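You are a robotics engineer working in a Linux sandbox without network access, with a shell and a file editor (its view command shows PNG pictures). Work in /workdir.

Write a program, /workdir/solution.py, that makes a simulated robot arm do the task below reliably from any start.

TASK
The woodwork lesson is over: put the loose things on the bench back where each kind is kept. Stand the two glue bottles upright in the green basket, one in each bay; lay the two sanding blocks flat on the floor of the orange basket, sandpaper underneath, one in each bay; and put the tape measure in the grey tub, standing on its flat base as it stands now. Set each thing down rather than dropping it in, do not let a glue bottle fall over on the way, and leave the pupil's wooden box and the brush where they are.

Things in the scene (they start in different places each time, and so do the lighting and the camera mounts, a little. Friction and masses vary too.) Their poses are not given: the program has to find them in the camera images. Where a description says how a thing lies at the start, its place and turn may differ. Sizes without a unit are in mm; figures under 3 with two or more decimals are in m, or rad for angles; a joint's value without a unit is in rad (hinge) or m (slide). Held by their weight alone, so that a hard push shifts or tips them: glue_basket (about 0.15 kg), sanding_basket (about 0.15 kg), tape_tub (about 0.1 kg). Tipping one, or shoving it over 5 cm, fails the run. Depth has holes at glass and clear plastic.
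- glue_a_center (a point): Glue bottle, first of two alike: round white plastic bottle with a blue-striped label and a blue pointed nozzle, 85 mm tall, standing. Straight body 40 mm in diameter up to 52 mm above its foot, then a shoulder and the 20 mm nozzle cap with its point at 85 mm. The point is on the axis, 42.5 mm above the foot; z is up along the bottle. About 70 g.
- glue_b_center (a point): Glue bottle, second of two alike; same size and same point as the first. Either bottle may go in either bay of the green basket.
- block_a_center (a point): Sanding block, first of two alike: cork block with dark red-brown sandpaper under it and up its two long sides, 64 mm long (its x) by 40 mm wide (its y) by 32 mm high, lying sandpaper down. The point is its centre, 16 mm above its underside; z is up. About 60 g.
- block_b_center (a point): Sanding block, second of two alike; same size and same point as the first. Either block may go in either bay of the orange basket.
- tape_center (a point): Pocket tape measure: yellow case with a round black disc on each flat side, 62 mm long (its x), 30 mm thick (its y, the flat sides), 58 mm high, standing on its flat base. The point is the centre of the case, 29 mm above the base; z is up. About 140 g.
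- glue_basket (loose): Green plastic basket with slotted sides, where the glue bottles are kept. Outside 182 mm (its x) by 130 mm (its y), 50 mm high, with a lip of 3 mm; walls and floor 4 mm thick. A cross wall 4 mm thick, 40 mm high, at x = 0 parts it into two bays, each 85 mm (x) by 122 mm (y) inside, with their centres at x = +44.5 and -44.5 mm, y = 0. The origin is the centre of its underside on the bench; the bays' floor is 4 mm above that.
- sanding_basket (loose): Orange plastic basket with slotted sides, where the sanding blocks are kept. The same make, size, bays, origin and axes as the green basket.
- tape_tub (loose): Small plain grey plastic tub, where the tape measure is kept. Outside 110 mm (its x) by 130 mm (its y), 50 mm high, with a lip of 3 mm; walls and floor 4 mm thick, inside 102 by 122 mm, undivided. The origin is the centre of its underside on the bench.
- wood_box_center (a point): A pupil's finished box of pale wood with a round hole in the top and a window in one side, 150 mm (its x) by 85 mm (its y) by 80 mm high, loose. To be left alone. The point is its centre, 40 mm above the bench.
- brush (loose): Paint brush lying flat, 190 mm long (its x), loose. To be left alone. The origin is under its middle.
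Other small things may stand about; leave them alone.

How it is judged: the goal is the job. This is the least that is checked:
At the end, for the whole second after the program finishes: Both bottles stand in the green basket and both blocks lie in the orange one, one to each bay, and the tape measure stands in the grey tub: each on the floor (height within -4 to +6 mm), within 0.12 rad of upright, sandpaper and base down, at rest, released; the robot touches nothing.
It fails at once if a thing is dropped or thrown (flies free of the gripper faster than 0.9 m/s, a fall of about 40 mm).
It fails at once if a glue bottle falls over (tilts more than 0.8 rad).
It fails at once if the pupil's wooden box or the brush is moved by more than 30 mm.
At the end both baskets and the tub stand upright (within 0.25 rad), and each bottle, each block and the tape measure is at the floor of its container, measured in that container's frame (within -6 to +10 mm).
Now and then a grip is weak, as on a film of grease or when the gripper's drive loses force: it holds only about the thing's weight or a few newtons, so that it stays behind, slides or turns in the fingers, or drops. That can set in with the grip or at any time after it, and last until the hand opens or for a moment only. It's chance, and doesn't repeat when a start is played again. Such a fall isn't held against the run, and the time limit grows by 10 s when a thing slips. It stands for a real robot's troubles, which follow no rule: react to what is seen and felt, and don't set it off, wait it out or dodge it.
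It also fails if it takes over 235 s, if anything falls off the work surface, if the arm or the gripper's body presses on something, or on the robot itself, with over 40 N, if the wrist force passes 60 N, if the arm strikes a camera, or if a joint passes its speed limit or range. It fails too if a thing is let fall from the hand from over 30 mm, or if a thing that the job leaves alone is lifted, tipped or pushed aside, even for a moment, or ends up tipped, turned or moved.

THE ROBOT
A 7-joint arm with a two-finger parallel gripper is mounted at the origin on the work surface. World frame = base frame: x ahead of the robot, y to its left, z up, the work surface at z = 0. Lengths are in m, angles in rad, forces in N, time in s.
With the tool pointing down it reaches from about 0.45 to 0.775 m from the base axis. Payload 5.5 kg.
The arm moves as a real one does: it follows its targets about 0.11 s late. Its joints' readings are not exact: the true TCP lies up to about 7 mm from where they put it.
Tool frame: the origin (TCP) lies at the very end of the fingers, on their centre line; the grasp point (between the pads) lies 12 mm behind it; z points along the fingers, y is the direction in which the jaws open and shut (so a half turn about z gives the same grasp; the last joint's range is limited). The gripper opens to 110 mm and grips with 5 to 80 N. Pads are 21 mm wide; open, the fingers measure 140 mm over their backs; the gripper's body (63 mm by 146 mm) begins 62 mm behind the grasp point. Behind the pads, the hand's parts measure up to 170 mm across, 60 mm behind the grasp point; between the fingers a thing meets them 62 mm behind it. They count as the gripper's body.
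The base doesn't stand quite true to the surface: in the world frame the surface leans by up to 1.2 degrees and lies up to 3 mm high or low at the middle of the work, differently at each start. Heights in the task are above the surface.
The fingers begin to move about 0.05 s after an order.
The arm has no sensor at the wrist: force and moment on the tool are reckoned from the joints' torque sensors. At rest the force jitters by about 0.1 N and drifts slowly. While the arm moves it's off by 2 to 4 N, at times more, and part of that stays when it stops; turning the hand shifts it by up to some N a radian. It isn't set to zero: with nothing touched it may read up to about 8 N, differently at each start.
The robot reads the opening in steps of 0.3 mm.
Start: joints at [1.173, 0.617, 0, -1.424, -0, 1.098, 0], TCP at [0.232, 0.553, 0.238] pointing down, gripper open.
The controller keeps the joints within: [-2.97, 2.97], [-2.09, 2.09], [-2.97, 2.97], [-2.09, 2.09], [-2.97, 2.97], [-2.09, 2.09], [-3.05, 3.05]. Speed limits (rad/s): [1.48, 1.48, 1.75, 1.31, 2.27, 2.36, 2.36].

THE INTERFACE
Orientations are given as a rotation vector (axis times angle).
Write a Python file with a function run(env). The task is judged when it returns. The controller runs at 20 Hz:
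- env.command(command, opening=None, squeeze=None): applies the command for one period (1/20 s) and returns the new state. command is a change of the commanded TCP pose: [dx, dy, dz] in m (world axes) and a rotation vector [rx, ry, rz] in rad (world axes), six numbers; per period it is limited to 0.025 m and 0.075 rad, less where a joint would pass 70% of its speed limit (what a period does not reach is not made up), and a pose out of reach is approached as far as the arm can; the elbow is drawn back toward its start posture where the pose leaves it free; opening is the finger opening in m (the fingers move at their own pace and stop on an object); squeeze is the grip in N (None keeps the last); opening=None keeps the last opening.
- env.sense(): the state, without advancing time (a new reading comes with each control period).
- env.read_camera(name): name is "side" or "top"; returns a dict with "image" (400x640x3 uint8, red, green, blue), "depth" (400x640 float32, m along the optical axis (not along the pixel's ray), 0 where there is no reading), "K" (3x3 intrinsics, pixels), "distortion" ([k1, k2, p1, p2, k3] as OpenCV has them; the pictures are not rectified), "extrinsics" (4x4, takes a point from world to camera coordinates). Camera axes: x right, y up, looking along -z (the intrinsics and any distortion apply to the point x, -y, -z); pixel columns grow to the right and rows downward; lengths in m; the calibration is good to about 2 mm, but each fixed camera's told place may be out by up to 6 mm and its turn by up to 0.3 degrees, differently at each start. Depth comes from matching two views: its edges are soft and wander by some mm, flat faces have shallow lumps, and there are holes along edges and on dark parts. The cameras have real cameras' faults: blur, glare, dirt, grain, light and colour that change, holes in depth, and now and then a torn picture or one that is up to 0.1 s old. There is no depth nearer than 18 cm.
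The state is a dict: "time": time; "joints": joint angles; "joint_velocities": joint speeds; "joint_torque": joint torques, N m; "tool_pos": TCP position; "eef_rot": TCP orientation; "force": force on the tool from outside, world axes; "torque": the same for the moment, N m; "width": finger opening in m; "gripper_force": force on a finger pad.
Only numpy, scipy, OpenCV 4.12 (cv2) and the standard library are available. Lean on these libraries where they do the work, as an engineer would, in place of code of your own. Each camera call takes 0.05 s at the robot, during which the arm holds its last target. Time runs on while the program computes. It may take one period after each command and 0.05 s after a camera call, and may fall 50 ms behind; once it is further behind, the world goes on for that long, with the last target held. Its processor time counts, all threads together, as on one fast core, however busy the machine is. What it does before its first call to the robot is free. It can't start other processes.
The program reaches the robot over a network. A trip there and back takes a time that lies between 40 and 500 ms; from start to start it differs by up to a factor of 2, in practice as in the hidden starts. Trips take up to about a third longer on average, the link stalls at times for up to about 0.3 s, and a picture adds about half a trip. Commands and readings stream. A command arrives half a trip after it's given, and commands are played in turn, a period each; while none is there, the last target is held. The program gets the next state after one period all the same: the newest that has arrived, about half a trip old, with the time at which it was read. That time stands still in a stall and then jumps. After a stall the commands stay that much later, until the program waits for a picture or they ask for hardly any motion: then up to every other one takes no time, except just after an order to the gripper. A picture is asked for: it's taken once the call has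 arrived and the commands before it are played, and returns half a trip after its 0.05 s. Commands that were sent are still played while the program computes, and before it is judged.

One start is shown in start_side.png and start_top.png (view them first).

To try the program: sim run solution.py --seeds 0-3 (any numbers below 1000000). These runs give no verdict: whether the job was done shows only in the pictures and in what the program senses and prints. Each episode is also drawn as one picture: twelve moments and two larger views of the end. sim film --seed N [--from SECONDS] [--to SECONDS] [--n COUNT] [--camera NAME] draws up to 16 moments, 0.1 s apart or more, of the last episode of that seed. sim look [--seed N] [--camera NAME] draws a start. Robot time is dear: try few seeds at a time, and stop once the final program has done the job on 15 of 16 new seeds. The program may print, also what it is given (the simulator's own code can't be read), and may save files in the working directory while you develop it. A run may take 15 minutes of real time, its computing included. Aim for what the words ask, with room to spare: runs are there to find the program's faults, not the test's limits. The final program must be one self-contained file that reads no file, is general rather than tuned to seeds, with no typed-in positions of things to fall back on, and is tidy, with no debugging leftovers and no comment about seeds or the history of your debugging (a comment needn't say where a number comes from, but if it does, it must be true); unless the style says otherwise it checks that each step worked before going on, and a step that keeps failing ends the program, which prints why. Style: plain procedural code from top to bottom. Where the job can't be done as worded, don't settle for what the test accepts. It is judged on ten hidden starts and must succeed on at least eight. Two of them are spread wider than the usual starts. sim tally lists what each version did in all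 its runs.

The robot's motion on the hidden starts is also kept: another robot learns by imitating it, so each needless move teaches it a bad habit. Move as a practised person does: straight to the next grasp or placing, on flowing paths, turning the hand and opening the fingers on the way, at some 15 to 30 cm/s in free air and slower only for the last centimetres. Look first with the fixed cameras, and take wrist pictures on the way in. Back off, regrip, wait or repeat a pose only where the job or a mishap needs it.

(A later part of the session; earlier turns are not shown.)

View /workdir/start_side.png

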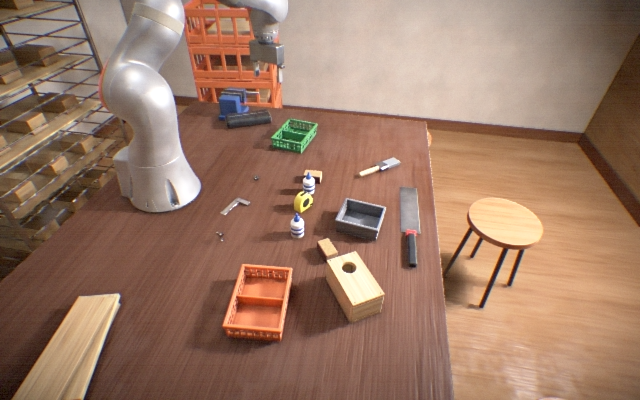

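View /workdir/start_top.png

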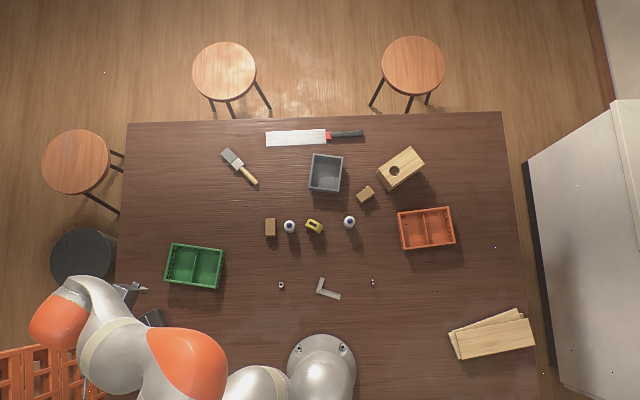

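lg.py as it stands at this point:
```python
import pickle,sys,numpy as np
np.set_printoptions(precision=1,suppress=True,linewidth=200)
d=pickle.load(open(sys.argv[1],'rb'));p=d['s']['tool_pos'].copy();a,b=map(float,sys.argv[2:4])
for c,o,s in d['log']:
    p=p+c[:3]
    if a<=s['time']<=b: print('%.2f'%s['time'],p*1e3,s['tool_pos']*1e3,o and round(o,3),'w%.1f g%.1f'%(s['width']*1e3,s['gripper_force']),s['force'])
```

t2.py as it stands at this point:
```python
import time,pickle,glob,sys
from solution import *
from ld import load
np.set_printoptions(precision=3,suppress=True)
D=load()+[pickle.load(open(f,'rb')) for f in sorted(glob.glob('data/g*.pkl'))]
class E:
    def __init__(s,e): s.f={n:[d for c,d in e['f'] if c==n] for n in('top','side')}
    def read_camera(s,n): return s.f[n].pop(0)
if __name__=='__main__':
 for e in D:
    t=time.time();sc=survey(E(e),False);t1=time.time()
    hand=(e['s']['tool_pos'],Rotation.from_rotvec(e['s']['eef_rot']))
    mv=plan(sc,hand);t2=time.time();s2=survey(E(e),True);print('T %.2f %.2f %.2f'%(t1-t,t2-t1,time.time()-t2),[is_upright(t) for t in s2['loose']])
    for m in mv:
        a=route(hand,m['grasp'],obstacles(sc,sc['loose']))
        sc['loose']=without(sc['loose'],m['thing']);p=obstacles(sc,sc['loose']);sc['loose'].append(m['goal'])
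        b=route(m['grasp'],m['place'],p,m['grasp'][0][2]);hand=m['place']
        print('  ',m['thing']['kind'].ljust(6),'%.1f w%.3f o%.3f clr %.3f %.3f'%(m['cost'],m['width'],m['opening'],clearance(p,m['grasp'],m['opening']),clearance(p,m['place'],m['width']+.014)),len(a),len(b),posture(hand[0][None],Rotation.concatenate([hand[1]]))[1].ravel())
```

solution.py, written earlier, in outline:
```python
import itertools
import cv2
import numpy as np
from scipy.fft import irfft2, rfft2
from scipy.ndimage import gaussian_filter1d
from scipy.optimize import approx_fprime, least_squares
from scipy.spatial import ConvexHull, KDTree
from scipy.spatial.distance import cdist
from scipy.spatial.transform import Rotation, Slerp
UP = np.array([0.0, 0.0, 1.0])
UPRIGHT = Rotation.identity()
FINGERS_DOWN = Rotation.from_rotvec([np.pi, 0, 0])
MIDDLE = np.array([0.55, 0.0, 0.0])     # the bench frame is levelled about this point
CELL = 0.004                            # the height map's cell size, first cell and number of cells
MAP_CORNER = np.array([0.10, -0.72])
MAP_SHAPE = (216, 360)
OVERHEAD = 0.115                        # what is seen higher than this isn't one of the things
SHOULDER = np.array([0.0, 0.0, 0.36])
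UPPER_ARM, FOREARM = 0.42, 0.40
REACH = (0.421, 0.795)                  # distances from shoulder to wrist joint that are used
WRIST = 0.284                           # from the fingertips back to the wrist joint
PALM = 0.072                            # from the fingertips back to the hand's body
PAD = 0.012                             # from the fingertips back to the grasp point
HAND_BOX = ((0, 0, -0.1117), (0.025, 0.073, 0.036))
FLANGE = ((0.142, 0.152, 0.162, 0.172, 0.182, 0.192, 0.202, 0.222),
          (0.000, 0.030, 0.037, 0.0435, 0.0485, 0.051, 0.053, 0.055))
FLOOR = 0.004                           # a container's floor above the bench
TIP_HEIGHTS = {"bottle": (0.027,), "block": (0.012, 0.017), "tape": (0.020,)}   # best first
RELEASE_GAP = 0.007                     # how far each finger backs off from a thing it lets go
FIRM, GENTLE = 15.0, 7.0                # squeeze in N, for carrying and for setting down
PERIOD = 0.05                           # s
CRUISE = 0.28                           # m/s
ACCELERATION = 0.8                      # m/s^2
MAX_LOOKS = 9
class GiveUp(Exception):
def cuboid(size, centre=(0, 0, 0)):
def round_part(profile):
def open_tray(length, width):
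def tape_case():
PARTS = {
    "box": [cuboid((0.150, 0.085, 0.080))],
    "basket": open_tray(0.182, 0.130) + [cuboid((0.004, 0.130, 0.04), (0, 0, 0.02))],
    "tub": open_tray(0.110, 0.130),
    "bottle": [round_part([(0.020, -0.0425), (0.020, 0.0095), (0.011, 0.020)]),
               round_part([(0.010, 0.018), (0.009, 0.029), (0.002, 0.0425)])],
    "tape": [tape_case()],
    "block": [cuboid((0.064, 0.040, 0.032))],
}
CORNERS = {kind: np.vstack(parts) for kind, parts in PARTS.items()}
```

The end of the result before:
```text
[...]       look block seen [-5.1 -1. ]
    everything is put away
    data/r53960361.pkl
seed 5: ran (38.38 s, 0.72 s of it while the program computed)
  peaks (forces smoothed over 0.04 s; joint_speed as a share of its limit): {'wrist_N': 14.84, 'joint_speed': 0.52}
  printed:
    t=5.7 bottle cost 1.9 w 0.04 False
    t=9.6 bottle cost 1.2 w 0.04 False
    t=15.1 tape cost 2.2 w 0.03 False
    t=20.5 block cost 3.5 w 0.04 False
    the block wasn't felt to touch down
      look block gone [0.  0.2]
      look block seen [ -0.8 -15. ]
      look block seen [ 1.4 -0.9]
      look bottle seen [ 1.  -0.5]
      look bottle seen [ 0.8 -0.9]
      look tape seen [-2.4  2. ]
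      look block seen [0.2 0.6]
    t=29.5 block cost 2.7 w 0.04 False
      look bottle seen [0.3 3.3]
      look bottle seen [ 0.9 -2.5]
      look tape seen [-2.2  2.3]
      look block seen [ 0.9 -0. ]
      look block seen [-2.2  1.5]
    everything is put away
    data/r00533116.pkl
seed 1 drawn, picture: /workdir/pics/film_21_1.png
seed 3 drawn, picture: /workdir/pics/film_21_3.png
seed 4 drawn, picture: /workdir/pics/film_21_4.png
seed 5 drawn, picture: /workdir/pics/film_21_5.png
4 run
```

```bash
cd /workdir; python3 lg.py data/r00533116.pkl 22.3 28.5 | cut -c1-110; sim film --seed 5 --from 22.5 --to 28 --n 16
```

View /workdir/pics/film_21_5.png

```text
22.34 [ 448.3 -138.4   26.7] [ 453.3 -153.8   73.2] 0.064 w63.9 g0.0 [ 3.7 -5.2  1.6]
22.38 [ 448.3 -138.3   24.4] [ 452.  -149.7   69.3] 0.064 w63.9 g0.0 [ 4.1 -4.3  1.4]
22.41 [ 448.3 -138.3   22.6] [ 451.  -146.1   64.9] 0.064 w63.9 g0.0 [ 4.  -3.4  1.2]
22.49 [ 448.3 -138.3   21.1] [ 449.2 -140.6   52.3] 0.064 w63.9 g0.0 [ 2.6 -3.4 -1.1]
22.52 [ 448.3 -138.3   19.9] [ 449.  -139.6   47.5] 0.064 w63.9 g0.0 [ 3.  -4.2 -1.2]
22.57 [ 448.3 -138.3   19.9] [ 448.6 -138.9   41. ] 0.06 w63.9 g0.0 [ 3.3 -4.9 -1.8]
22.63 [ 448.3 -138.3   19.9] [ 448.4 -138.6   34.9] 0.054 w63.9 g0.0 [ 4.  -4.3 -0.9]
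22.69 [ 448.3 -138.3   19.9] [ 448.3 -138.5   30.2] 0.048 w63.9 g0.0 [ 4.5 -4.2 -1.1]
22.73 [ 448.3 -138.3   19.9] [ 448.3 -138.5   28.1] 0.042 w63.9 g0.0 [ 4.4 -4.4 -1.2]
22.77 [ 448.3 -138.3   19.9] [ 448.3 -138.4   25.4] 0.034 w63.9 g0.0 [ 3.9 -3.8 -0.1]
22.82 [ 448.3 -138.3   19.9] [ 448.3 -138.3   23.4] 0.034 w63.9 g0.0 [ 4.  -4.3 -0.7]
22.88 [ 448.3 -138.3   19.9] [ 448.3 -138.3   21.5] 0.034 w63.9 g0.0 [ 4.3 -4.7 -1.6]
22.93 [ 448.3 -138.3   19.9] [ 448.3 -138.3   20.7] 0.034 w61.9 g0.0 [ 4.2 -5.5 -1.1]
22.97 [ 448.3 -138.3   19.9] [ 448.3 -138.3   20.3] 0.034 w58.6 g0.0 [ 4.  -5.  -0.6]
23.02 [ 448.3 -138.3   19.9] [ 448.3 -138.3   20. ] 0.034 w53.6 g0.0 [ 4.1 -4.9 -0.5]
23.02 [ 448.3 -138.3   19.9] [ 448.3 -138.3   20. ] 0.034 w53.6 g0.0 [ 4.1 -4.9 -0.5]
23.10 [ 448.3 -138.3   19.9] [ 448.3 -138.3   19.9] 0.034 w44.3 g0.0 [ 4.1 -5.  -0.7]
23.18 [ 448.3 -138.3   19.9] [ 448.4 -138.3   19.9] 0.034 w39.6 g15.0 [ 3.9 -5.1 -0.1]
23.23 [ 448.3 -138.3   19.9] [ 448.4 -138.3   19.9] 0.034 w39.6 g15.0 [ 3.8 -5.1  0. ]
23.29 [ 448.3 -138.3   21.3] [ 448.4 -138.3   19.9] 0.038 w39.6 g15.0 [ 3.8 -5.1 -0. ]
23.34 [ 448.3 -138.3   23.8] [ 448.4 -138.3   19.9] 0.038 w39.6 g15.0 [ 3.8 -5.1  0. ]
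23.38 [ 448.3 -138.4   28.7] [ 448.3 -138.3   19.9] 0.038 w39.6 g15.0 [ 3.7 -5.3  0. ]
23.43 [ 448.3 -138.6   35.5] [ 448.3 -138.3   19.9] 0.038 w39.6 g15.0 [ 3.9 -5.2  0. ]
23.48 [ 448.4 -138.7   44.3] [ 448.4 -138.3   19.9] 0.038 w39.6 g15.0 [ 3.7 -5.2  0. ]
23.48 [ 448.4 -138.9   55. ] [ 448.4 -138.3   19.9] 0.038 w39.6 g15.0 [ 3.8 -5.3 -0. ]
23.53 [ 448.4 -138.9   66.2] [ 448.3 -138.3   19.9] 0.038 w39.6 g15.0 [ 3.9 -5.2 -0.1]
23.63 [ 448.4 -137.1   75.3] [ 448.3 -138.2   20.5] 0.038 w39.6 g15.0 [ 3.8 -5.1 -2.5]
23.68 [ 448.3 -132.2   82.9] [ 448.3 -138.3   21.9] 0.038 w39.6 g15.0 [ 3.3 -5.7 -3.1]
23.73 [ 448.3 -124.    89.6] [ 448.2 -138.3   24.9] 0.038 w39.6 g15.0 [ 3.2 -5.7 -3.4]
23.75 [ 448.3 -112.5   95.2] [ 448.2 -138.4   26.2] 0.038 w39.6 g15.0 [ 3.9 -6.3 -3.4]
23.78 [448.2 -99.4  99.2] [ 448.2 -138.4   29.6] 0.038 w39.6 g15.0 [ 4.7 -5.7 -4.3]
23.89 [448.1 -85.8 102. ] [ 448.3 -138.7   46.3] 0.038 w39.6 g15.0 [ 4.1 -4.9 -3.1]
23.93 [448.1 -72.2 103.9] [ 448.4 -138.7   54.7] 0.038 w39.6 g15.0 [ 3.2 -5.5 -2.6]
23.97 [448.  -58.4 105.2] [ 448.5 -138.5   61.3] 0.038 w39.6 g15.0 [ 3.  -5.9 -1.8]
24.02 [447.9 -44.6 106. ] [ 448.5 -136.8   70.7] 0.038 w39.6 g15.0 [ 3.5 -7.2 -0.4]
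24.08 [447.9 -30.9 106.8] [ 448.6 -130.7   81.4] 0.038 w39.6 g15.0 [ 3.2 -9.3 -1.1]
24.10 [447.8 -17.1 107.5] [ 448.6 -128.4   83.8] 0.038 w39.6 g15.0 [ 2.9 -8.3 -1.2]
24.14 [447.8  -3.3 108.3] [ 448.6 -121.1   89.2] 0.038 w39.6 g15.0 [ 3.3 -8.3 -0.2]
24.23 [447.7  10.5 109. ] [448.6 -99.8  97.9] 0.038 w39.6 g15.0 [ 3.6 -6.9 -1.6]
24.27 [447.6  24.3 109.7] [448.6 -88.9 100.6] 0.038 w39.6 g15.0 [ 3.9 -7.8 -0.3]
24.32 [447.6  38.1 110.5] [448.5 -75.5 102.9] 0.038 w39.6 g15.0 [ 2.8 -4.6 -1.2]
24.39 [447.5  51.9 111.2] [448.5 -57.3 104.9] 0.038 w39.6 g15.0 [ 3.  -4.5 -1.9]
24.44 [447.4  65.7 112. ] [448.4 -43.5 105.9] 0.038 w39.6 g15.0 [ 3.1 -4.9 -2.5]
24.47 [447.4  79.5 112.7] [448.3 -36.7 106.3] 0.038 w39.6 g15.0 [ 2.9 -5.2 -2.2]
24.52 [447.3  93.3 113.4] [448.2 -20.6 107.2] 0.038 w39.6 g15.0 [ 3.7 -5.2 -2.8]
24.57 [447.2 107.  114.2] [448.1  -6.9 108. ] 0.038 w39.6 g15.0 [ 2.4 -4.7 -2.1]
24.62 [447.2 120.8 114.9] [448.    4.6 108.6] 0.038 w39.6 g15.0 [ 2.4 -5.8 -1.8]
24.68 [447.1 134.6 115.7] [448.   23.  109.7] 0.038 w39.6 g15.0 [ 4.1 -4.7 -0.5]
24.73 [447.  148.4 116.4] [447.9  36.8 110.4] 0.038 w39.6 g15.0 [ 2.6 -5.6 -1.4]
24.78 [447.  162.2 117.1] [447.8  50.6 111.1] 0.038 w39.6 g15.0 [ 2.9 -3.6 -2.1]
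24.82 [446.9 176.  117.9] [447.8  62.  111.8] 0.038 w39.6 g15.0 [ 3.5 -5.7 -1.9]
24.87 [446.8 189.8 118.6] [447.8  73.5 112.4] 0.038 w39.6 g15.0 [ 3.1 -5.2 -2.4]
24.92 [446.8 203.6 119.4] [447.7  87.3 113.1] 0.038 w39.6 g15.0 [ 2.  -4.  -1.9]
24.99 [446.7 217.4 120.1] [447.6 108.  114.2] 0.038 w39.6 g15.0 [ 1.7 -5.  -1.3]
25.03 [446.7 231.1 120.8] [447.5 119.5 114.8] 0.038 w39.6 g15.0 [ 3.  -4.4 -0.7]
25.08 [446.6 244.9 121.6] [447.5 133.2 115.6] 0.038 w39.6 g15.0 [ 2.9 -5.8 -2.6]
25.13 [446.5 258.7 122.3] [447.4 147.  116.3] 0.038 w39.6 g15.0 [ 1.6 -5.8 -0.3]
25.13 [446.5 272.5 123.1] [447.4 147.  116.3] 0.038 w39.6 g15.0 [ 1.6 -5.8 -0.3]
25.18 [446.4 286.3 123.8] [447.3 160.8 117. ] 0.038 w39.6 g15.0 [ 3.3 -4.3 -1.9]
25.29 [446.3 300.1 124.2] [447.2 190.7 118.7] 0.038 w39.6 g13.1 [ 0.1 -4.  -1.5]
25.34 [446.3 313.9 124.1] [447.1 204.4 119.4] 0.038 w40.0 g10.0 [ 1.8 -4.1 -1.7]
25.38 [446.2 327.7 123.2] [447.1 215.9 120. ] 0.038 w40.0 g9.7 [ 1.2 -5.4 -1.6]
25.43 [446.1 341.3 121.2] [447.  229.7 120.7] 0.038 w40.0 g9.6 [ 1.4 -4.3 -0.5]
25.48 [446.1 353.9 117.6] [447.  243.5 121.5] 0.038 w40.0 g9.6 [ 1.7 -4.4 -1.6]
25.53 [446.  363.8 112.5] [446.9 257.3 122.2] 0.038 w40.0 g9.6 [ 0.8 -4.8 -0.9]
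25.58 [446.  370.4 106. ] [446.8 271.2 123. ] 0.038 w40.0 g9.6 [ 0.9 -4.  -1. ]
25.64 [446.  373.8  98.3] [446.8 287.3 123.7] 0.038 w40.0 g9.6 [ 1.3 -5.2 -0.5]
25.68 [446.  374.8  88.3] [446.7 298.7 123.9] 0.038 w40.0 g9.6 [ 1.3 -3.2 -0.6]
25.71 [445.9 375.1  76.8] [446.7 305.6 123.9] 0.038 w40.0 g9.6 [ 1.5 -4.9 -1.1]
25.76 [445.9 375.3  66.7] [446.6 319.4 123.3] 0.038 w40.0 g9.6 [ 0.4 -5.3 -0.2]
25.82 [445.9 375.4  58.6] [446.6 335.2 121.4] 0.038 w40.0 g9.6 [ 0.7 -4.6 -0.1]
25.87 [445.9 375.5  52.3] [446.5 347.8 118.4] 0.038 w40.0 g9.6 [ 0.6 -3.  -0.3]
25.89 [445.9 375.6  47.4] [446.4 353.3 116.4] 0.038 w40.0 g9.6 [ 0.8 -2.8 -0.1]
25.93 [445.9 375.7  43.5] [446.3 361.2 112.1] 0.038 w40.0 g9.6 [ 0.8 -1.6  1.7]
26.02 [445.9 375.7  40.5] [446.1 371.5  99.3] 0.038 w40.0 g9.6 [ 0.8 -2.8  1.1]
26.08 [445.9 375.8  38.1] [446.1 373.9  88.2] 0.038 w40.0 g9.6 [ 0.1 -3.1  0.2]
26.13 [445.9 375.8  36.2] [446.  374.7  78. ] 0.038 w40.0 g9.6 [ 1.6 -4.8 -1.1]
26.17 [445.9 375.8  34.8] [446.  374.9  71.5] 0.038 w40.0 g9.6 [ 0.2 -4.6 -1. ]
26.22 [445.9 375.9  33.7] [445.9 375.2  63. ] 0.038 w40.0 g9.6 [ 0.7 -3.7 -3.1]
26.28 [445.9 375.9  32.9] [445.8 375.4  53.9] 0.038 w40.0 g7.0 [ 0.1 -4.2 -3.2]
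26.33 [445.9 375.9  32. ] [445.9 375.5  48.7] 0.038 w40.0 g7.0 [ 1.1 -5.  -1.7]
26.38 [445.9 375.9  32. ] [445.9 375.6  45.2] None w40.0 g7.0 [ 1.1 -3.5 -0.6]
26.43 [445.9 375.9  32. ] [445.8 375.6  41.7] None w40.0 g7.0 [ 1.4 -4.3 -1.3]
26.48 [445.9 375.9  32. ] [445.8 375.7  38.7] None w40.0 g7.0 [ 0.5 -4.  -1.3]
26.52 [445.9 375.9  32. ] [445.8 375.7  37.3] None w40.0 g7.0 [ 0.7 -3.3 -0.7]
26.57 [445.9 375.9  32. ] [445.9 375.8  35.7] None w40.0 g7.0 [ 1.  -4.1 -0.7]
26.63 [445.9 375.9  32. ] [445.9 375.8  34. ] None w40.0 g7.0 [ 0.2 -3.4 -0.7]
26.69 [445.9 375.9  32. ] [445.9 375.8  32.9] None w40.0 g7.0 [ 0.3 -4.   0.5]
26.74 [445.9 375.9  32. ] [445.8 375.9  32.4] None w40.0 g7.0 [ 0.1 -3.8  0.7]
26.79 [445.9 375.9  32. ] [445.9 375.9  32.2] None w40.0 g7.0 [-0.4 -3.5  0.9]
26.83 [445.9 375.9  30.5] [445.9 376.   32.1] None w40.0 g7.0 [-0.4 -3.7  1. ]
26.88 [445.9 375.9  30.5] [445.9 375.9  32.1] None w40.0 g7.0 [-0.4 -3.5  1. ]
26.93 [445.9 375.9  30.5] [445.9 375.9  32.1] None w40.0 g7.0 [-0.4 -3.4  1.1]
26.98 [445.9 375.9  30.5] [445.9 375.9  32.1] None w40.0 g7.0 [-0.4 -3.5  1. ]
27.02 [445.9 375.9  30.5] [445.9 375.9  32.1] None w40.0 g7.0 [-0.4 -3.5  1.1]
27.07 [445.9 375.9  30.5] [445.9 375.9  32. ] None w40.0 g7.0 [-0.3 -3.5  1. ]
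27.08 [445.9 375.9  30.5] [445.9 375.9  32. ] None w40.0 g7.0 [-0.4 -3.5  1. ]
27.13 [445.9 375.9  30.5] [445.9 375.9  32. ] None w40.0 g7.0 [-0.2 -3.6  1.5]
27.23 [445.9 375.9  30.5] [445.9 376.   31. ] None w40.0 g7.0 [-0.8 -4.   0.5]
27.28 [445.9 375.9  30.5] [445.9 375.9  30.7] None w40.0 g7.0 [-0.9 -4.1  0.7]
27.33 [445.9 375.9  30.5] [445.9 375.9  30.6] None w40.0 g7.0 [-0.8 -4.   0.8]
27.38 [445.9 376.   29. ] [445.9 375.9  30.6] None w40.0 g7.0 [-0.9 -4.1  0.8]
27.44 [445.9 376.   29. ] [445.9 376.   30.6] None w40.0 g7.0 [-1.  -4.1  0.8]
27.49 [445.9 376.   29. ] [445.9 375.9  30.6] None w40.0 g7.0 [-1.  -4.1  0.8]
27.54 [445.9 376.   29. ] [446.  375.9  30.6] None w40.0 g7.0 [-0.9 -4.   0.9]
27.57 [445.9 376.   29. ] [445.9 375.9  30.5] None w40.0 g7.0 [-0.9 -4.   0.8]
27.62 [445.9 376.   29. ] [445.9 375.9  30.6] None w40.0 g7.0 [-0.9 -4.1  0.9]
27.68 [445.9 376.   29. ] [445.9 375.9  30.5] None w40.0 g7.0 [-1.1 -4.2  1.3]
27.73 [445.9 376.   29. ] [446.  376.   30.1] None w40.0 g7.0 [-0.8 -3.8  0.8]
27.76 [445.9 376.   29. ] [446.  376.   29.7] None w40.0 g7.0 [-0.7 -4.1  0.2]
27.79 [445.9 376.   29. ] [445.9 376.   29.4] None w40.0 g7.0 [-0.4 -3.9  0.1]
27.88 [445.9 376.   29. ] [445.9 375.9  29.1] None w40.0 g7.0 [-0.6 -4.4  0.1]
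27.94 [445.9 376.   29. ] [445.9 376.   29.1] 0.054 w40.0 g7.0 [-0.6 -4.4  0.2]
27.98 [445.9 376.   29. ] [445.9 375.9  29.1] 0.054 w40.0 g7.0 [-0.6 -4.4  0.3]
28.03 [445.9 376.   29. ] [445.9 376.   29.1] 0.054 w40.0 g7.0 [-0.6 -4.4  0.4]
28.08 [445.9 375.9  30.4] [445.9 376.   29.1] None w40.0 g7.0 [-0.6 -4.3  0.3]
28.13 [445.9 375.9  32.9] [445.9 376.   29. ] None w40.0 g7.0 [-0.7 -4.4  0.3]
28.18 [445.9 375.8  37.7] [445.9 376.   29.1] None w40.0 g7.0 [-0.6 -4.3  0.3]
28.22 [445.9 375.7  44.4] [446.  375.9  29.1] None w40.0 g13.9 [-0.6 -4.3  0.3]
28.28 [445.9 375.5  53. ] [445.9 376.   29. ] None w46.0 g0.0 [-0.6 -4.3 -0.5]
28.33 [445.9 375.3  63.6] [445.9 376.   29. ] None w51.3 g0.0 [-0.6 -4.3 -0.5]
28.38 [445.9 375.1  76.1] [445.9 375.9  29.1] None w52.9 g0.0 [-0.7 -4.3 -1. ]
28.43 [446.  374.8  89.8] [445.9 375.9  29.5] None w53.6 g0.0 [-0.5 -4.7 -0.9]
28.49 [446.  374.6 103.2] [445.8 375.8  31.4] None w53.9 g0.0 [-0.4 -4.3 -2.1]
picture: /workdir/pics/part_1_5.png
```

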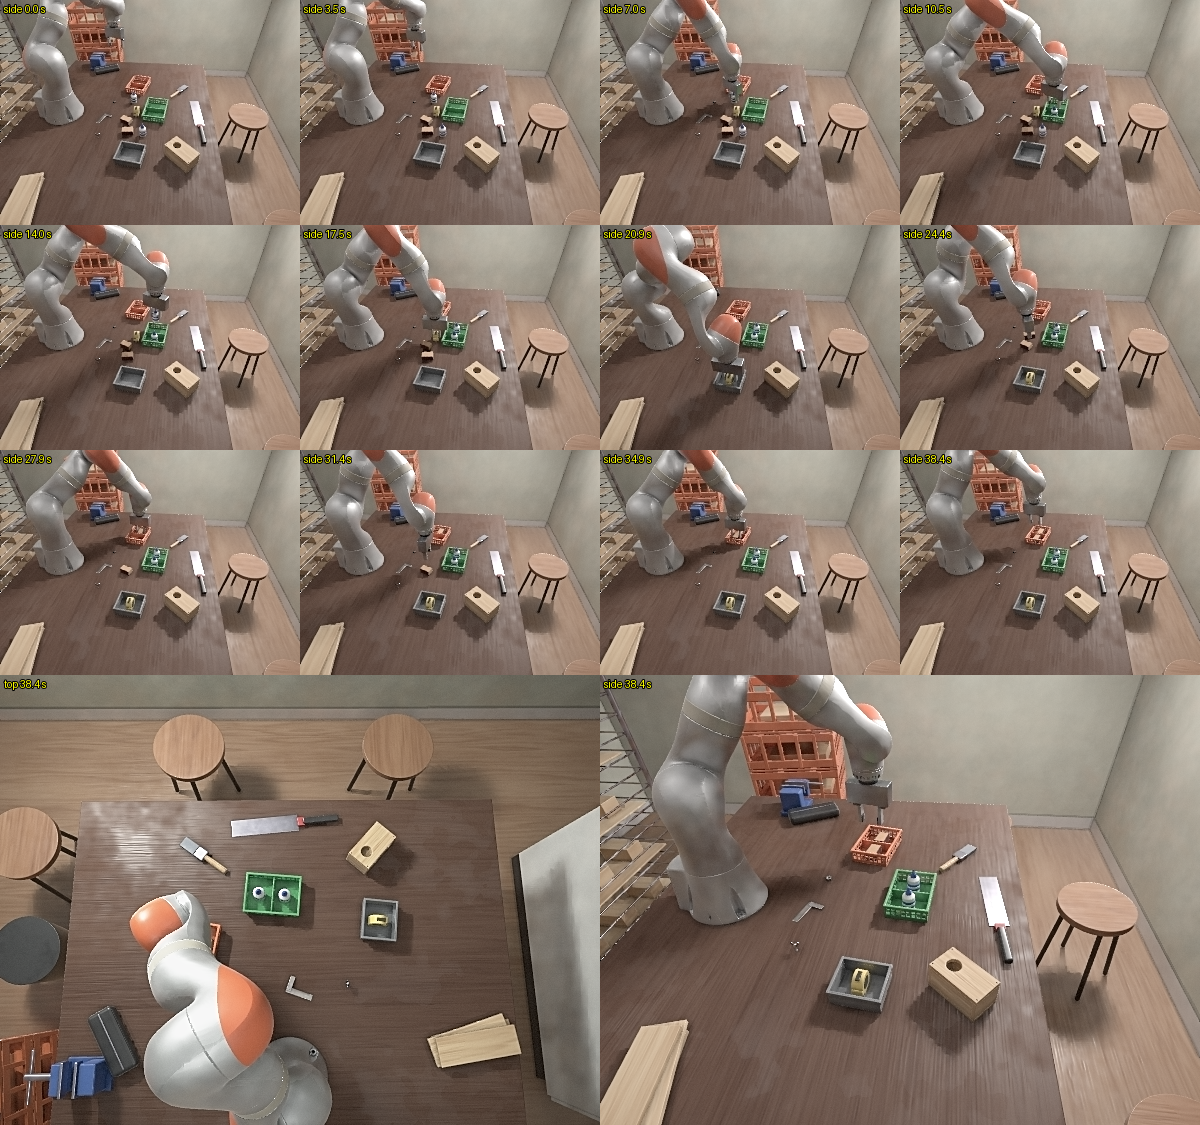

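```bash
cd /workdir; cat > z.py <<'E'
import pickle,sys,cv2,numpy as np
d=pickle.load(open('data/r00533116.pkl','rb'))
ims=[cv2.resize(p['image'][115:195,255:335,::-1],(560,560),interpolation=cv2.INTER_CUBIC) for n,k,p in d['pics'][-2:]]
f=cv2.imread('pics/film_21_5.png');ims.append(cv2.resize(f[805:885,835:915],(560,560),interpolation=cv2.INTER_CUBIC))
cv2.imwrite('pics/g.png',np.hstack(ims))
from solution import *
from t2 import E
sc=survey(E({'f':[(n,p) for n,k,p in d['pics']]}),False)
h=sc['home']['block'];print(h['pos'],bays(sc,'block'))
v=dict(sc['side'],**mean_picture([p for n,k,p in d['pics'][-2:]]))
q=h['rot'].inv().apply(np.nan_to_num(cloud(v).reshape(-1,3))-h['pos']);q=q[(abs(q[:,1])<.012)&(abs(q[:,0])<.1)&(q[:,2]<.07)]
for x in np.arange(-.1,.1,.008):
    m=abs(q[:,0]-x)<.004
    if m.any(): print('%.0f'%(x*1e3),m.sum(),(np.percentile(q[m,2],[10,50,90])*1e3).round())
E
python3 z.py
```

View /workdir/pics/g.png

```text
[0.436 0.333 0.   ] [array([0.427, 0.289, 0.   ]), array([0.444, 0.376, 0.   ])]
-100 4 [-5. -1. 37.]
-92 39 [-1. 13. 44.]
-84 26 [ 8. 21. 44.]
-76 1 [37. 37. 37.]
-68 1 [35. 35. 35.]
-52 5 [24. 27. 28.]
-44 2 [23. 24. 25.]
-36 7 [21. 21. 22.]
-28 10 [18. 21. 25.]
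-20 17 [21. 26. 29.]
-12 11 [20. 30. 34.]
-4 13 [30. 34. 39.]
4 7 [35. 37. 39.]
12 3 [37. 38. 39.]
20 6 [33. 34. 38.]
28 2 [35. 35. 35.]
36 8 [31. 33. 35.]
44 5 [33. 38. 38.]
52 5 [32. 34. 36.]
60 4 [33. 33. 35.]
68 6 [31. 32. 32.]
76 1 [29. 29. 29.]
84 4 [26. 26. 28.]
92 9 [30. 38. 41.]
```

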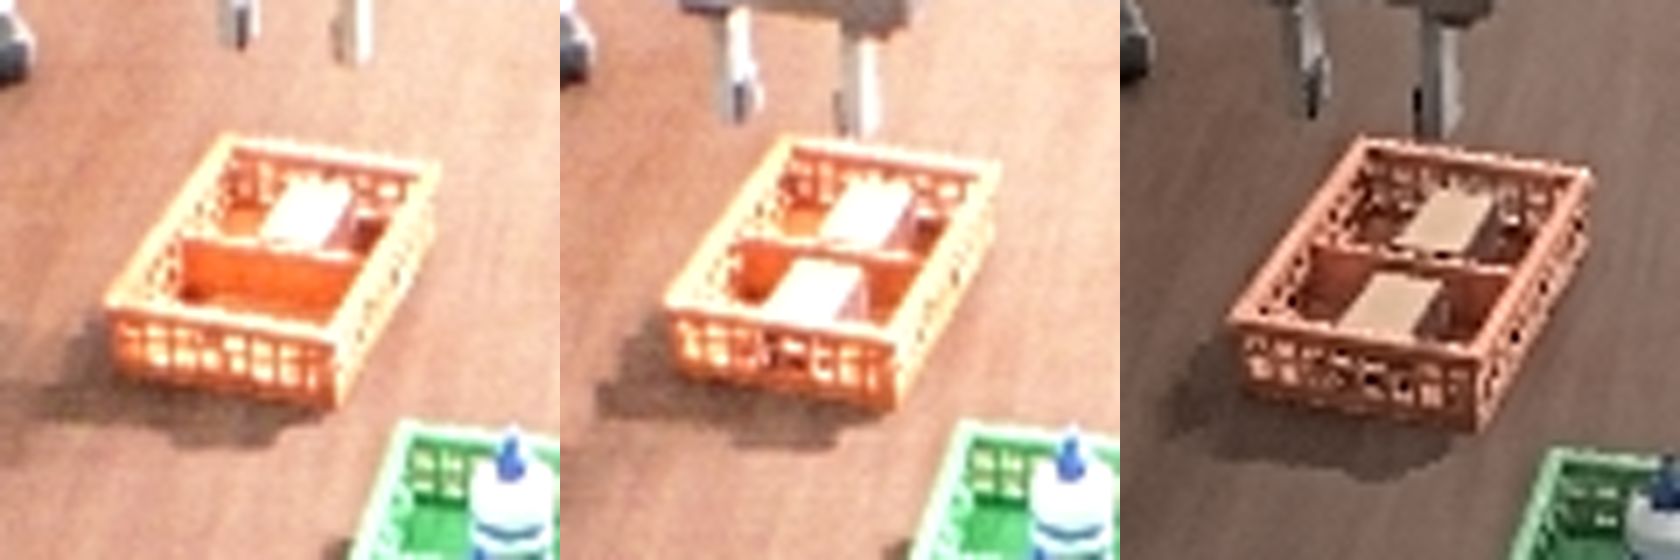

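```bash
cd /workdir; cat > z2.py <<'E'
import pickle,sys,glob
from solution import *
from t2 import E
np.set_printoptions(precision=1,suppress=True)
for f in sorted(glob.glob('data/r*.pkl')):
    d=pickle.load(open(f,'rb'))
    sc=survey(E({'f':[(n,p) for n,k,p in d['pics']]}),False);print(f)
    for n,k,p in d['pics'][5:]:
        if n!='side':continue
        pos=d['s']['tool_pos'].copy();r=Rotation.from_rotvec(d['s']['eef_rot'])
        for c,o,s in d['log'][:k]: pos+=c[:3];r=Rotation.from_rotvec(c[3:])*r
        class F:
            def command(_,*a,**k): return s
            def read_camera(_,n): return p
        arm=dict(env=F(),aim=(pos,r),sent=(pos,r),levelling=sc['levelling'],shift=np.zeros(3))
        try: locate_hand(arm,sc);print('  ',pos*1e3,s['joints'][6].round(1),arm['shift']*1e3)
        except GiveUp: print('  fail',pos)
E
python3 z2.py
```

```text
data/r00258224.pkl
   [535.5 138.9 120.4] -0.4 [ 5.  -8.8  2.8]
   [672.9 -66.4 145.4] 1.5 [ 5.1 -8.6  7.7]
data/r00533116.pkl
   [430.5 151.9 122.9] -0.6 [2.8 0.3 5.4]
   [446.  373.6 157.5] -0.7 [1.3 0.  3.8]
   [429.4 286.1 155.9] -0.8 [2.4 0.4 6. ]
data/r01981339.pkl
   [550.6  19.1 120.3] -0.8 [-6.6 -1.1  3.8]
   [ 404.3 -272.5  165.1] -2.0 [-5.9 -1.5  8.3]
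data/r18240338.pkl
   [354.7 241.5 116.6] -0.0 [0.  1.9 1. ]
   [715.3  32.3 149.2] 1.8 [-0.4  3.9  6.8]
data/r24593109.pkl
   [538.9 -35.8 119.6] -0.8 [-2.5 -1.1  8.2]
   [505.5 456.2 184.4] 2.5 [-3.7  0.7 12.9]
data/r53960361.pkl
   [441.1 217.7 121. ] -0.5 [3.2 1.1 7.6]
   [ 537.7 -379.   153.6] -2.1 [ 6.3 -0.6 12.2]
```

```bash
cd /workdir; cat > z3.py <<'E'
import pickle,glob,numpy as np
np.set_printoptions(precision=1,suppress=True,linewidth=200)
for f in sorted(glob.glob('data/r*.pkl')):
    d=pickle.load(open(f,'rb'));S=[p['depth'] for n,k,p in d['pics'] if n=='side']
    for s in S[1:]:
        e=np.where((s>0)&(S[0]>0),s-S[0],np.nan);e[abs(e)>.02]=np.nan
        print(f,np.array([np.nanmedian(e[v:v+60,u:u+60]) for v in(130,200,270) for u in (200,270,340)])*1e3)
E
python3 z3.py
```

```text
data/r00258224.pkl [ 0.8  0.2 -0.8  0.1  0.5 -0.1 -0.2 -0.2  0.1]
data/r00258224.pkl [-0.1 -0.3 -0.2  0.2  0.2 -0.1  0.2  0.1  0.3]
data/r00258224.pkl [ 0.4  0.3 -0.9  0.6  0.7 -0.1 -0.6 -0.4 -0.3]
data/r00533116.pkl [ 0.3  0.2 -0.3 -0.4 -0.2  0.  -0.4  0.4 -0.3]
data/r00533116.pkl [ 0.3 -0.9 -0.3 -0.   0.6  0.2 -0.1  0.2 -0.5]
data/r00533116.pkl [-0.1  0.2 -0.5 -0.3  1.   0.1 -0.2  0.2 -0.3]
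data/r00533116.pkl [-0.1 -1.1  0.1 -0.7  1.   0.  -0.2 -0.1 -0.4]
data/r01981339.pkl [ 0.3  0.1 -0.1  0.6 -0.1  0.2  0.1  0.4  0.2]
data/r01981339.pkl [-0.5 -0.   0.6  0.4  0.1 -0.3  0.2  0.2  0.3]
data/r01981339.pkl [-0.3  0.3 -0.3 -0.4 -0.1 -0.1 -0.5  0.5  0.1]
data/r18240338.pkl [ 0.1 -0.5  0.1  0.3 -0.3  0.5 -0.1 -0.1 -0.3]
data/r18240338.pkl [-0.7  0.3  0.3 -0.2  0.3  0.2  0.1 -0.3 -0.1]
data/r18240338.pkl [ 0.1  1.4 -0.2 -0.3  0.3  0.1  0.  -0.5 -0.3]
data/r24593109.pkl [ 0.6 -0.2  0.2 -0.5  0.4  0.3  0.5  0.4  0.2]
data/r24593109.pkl [-0.2  0.7 -0.2 -0.4  0.2  0.6  0.2  0.2  0.1]
data/r24593109.pkl [ 0.2  0.1  0.3 -0.2  0.6  0.1  0.2  0.2  0.1]
data/r53960361.pkl [ 0.5 -0.5 -0.2  0.1 -0.2 -0.1 -0.1 -0.3 -0.2]
data/r53960361.pkl [-0.1 -0.4 -0.4 -0.7  0.6  0.2  0.2 -0.1  0.1]
data/r53960361.pkl [-1.1 -1.2 -0.3 -0.4 -0.9 -0.1 -0.  -0.9  0.5]
```

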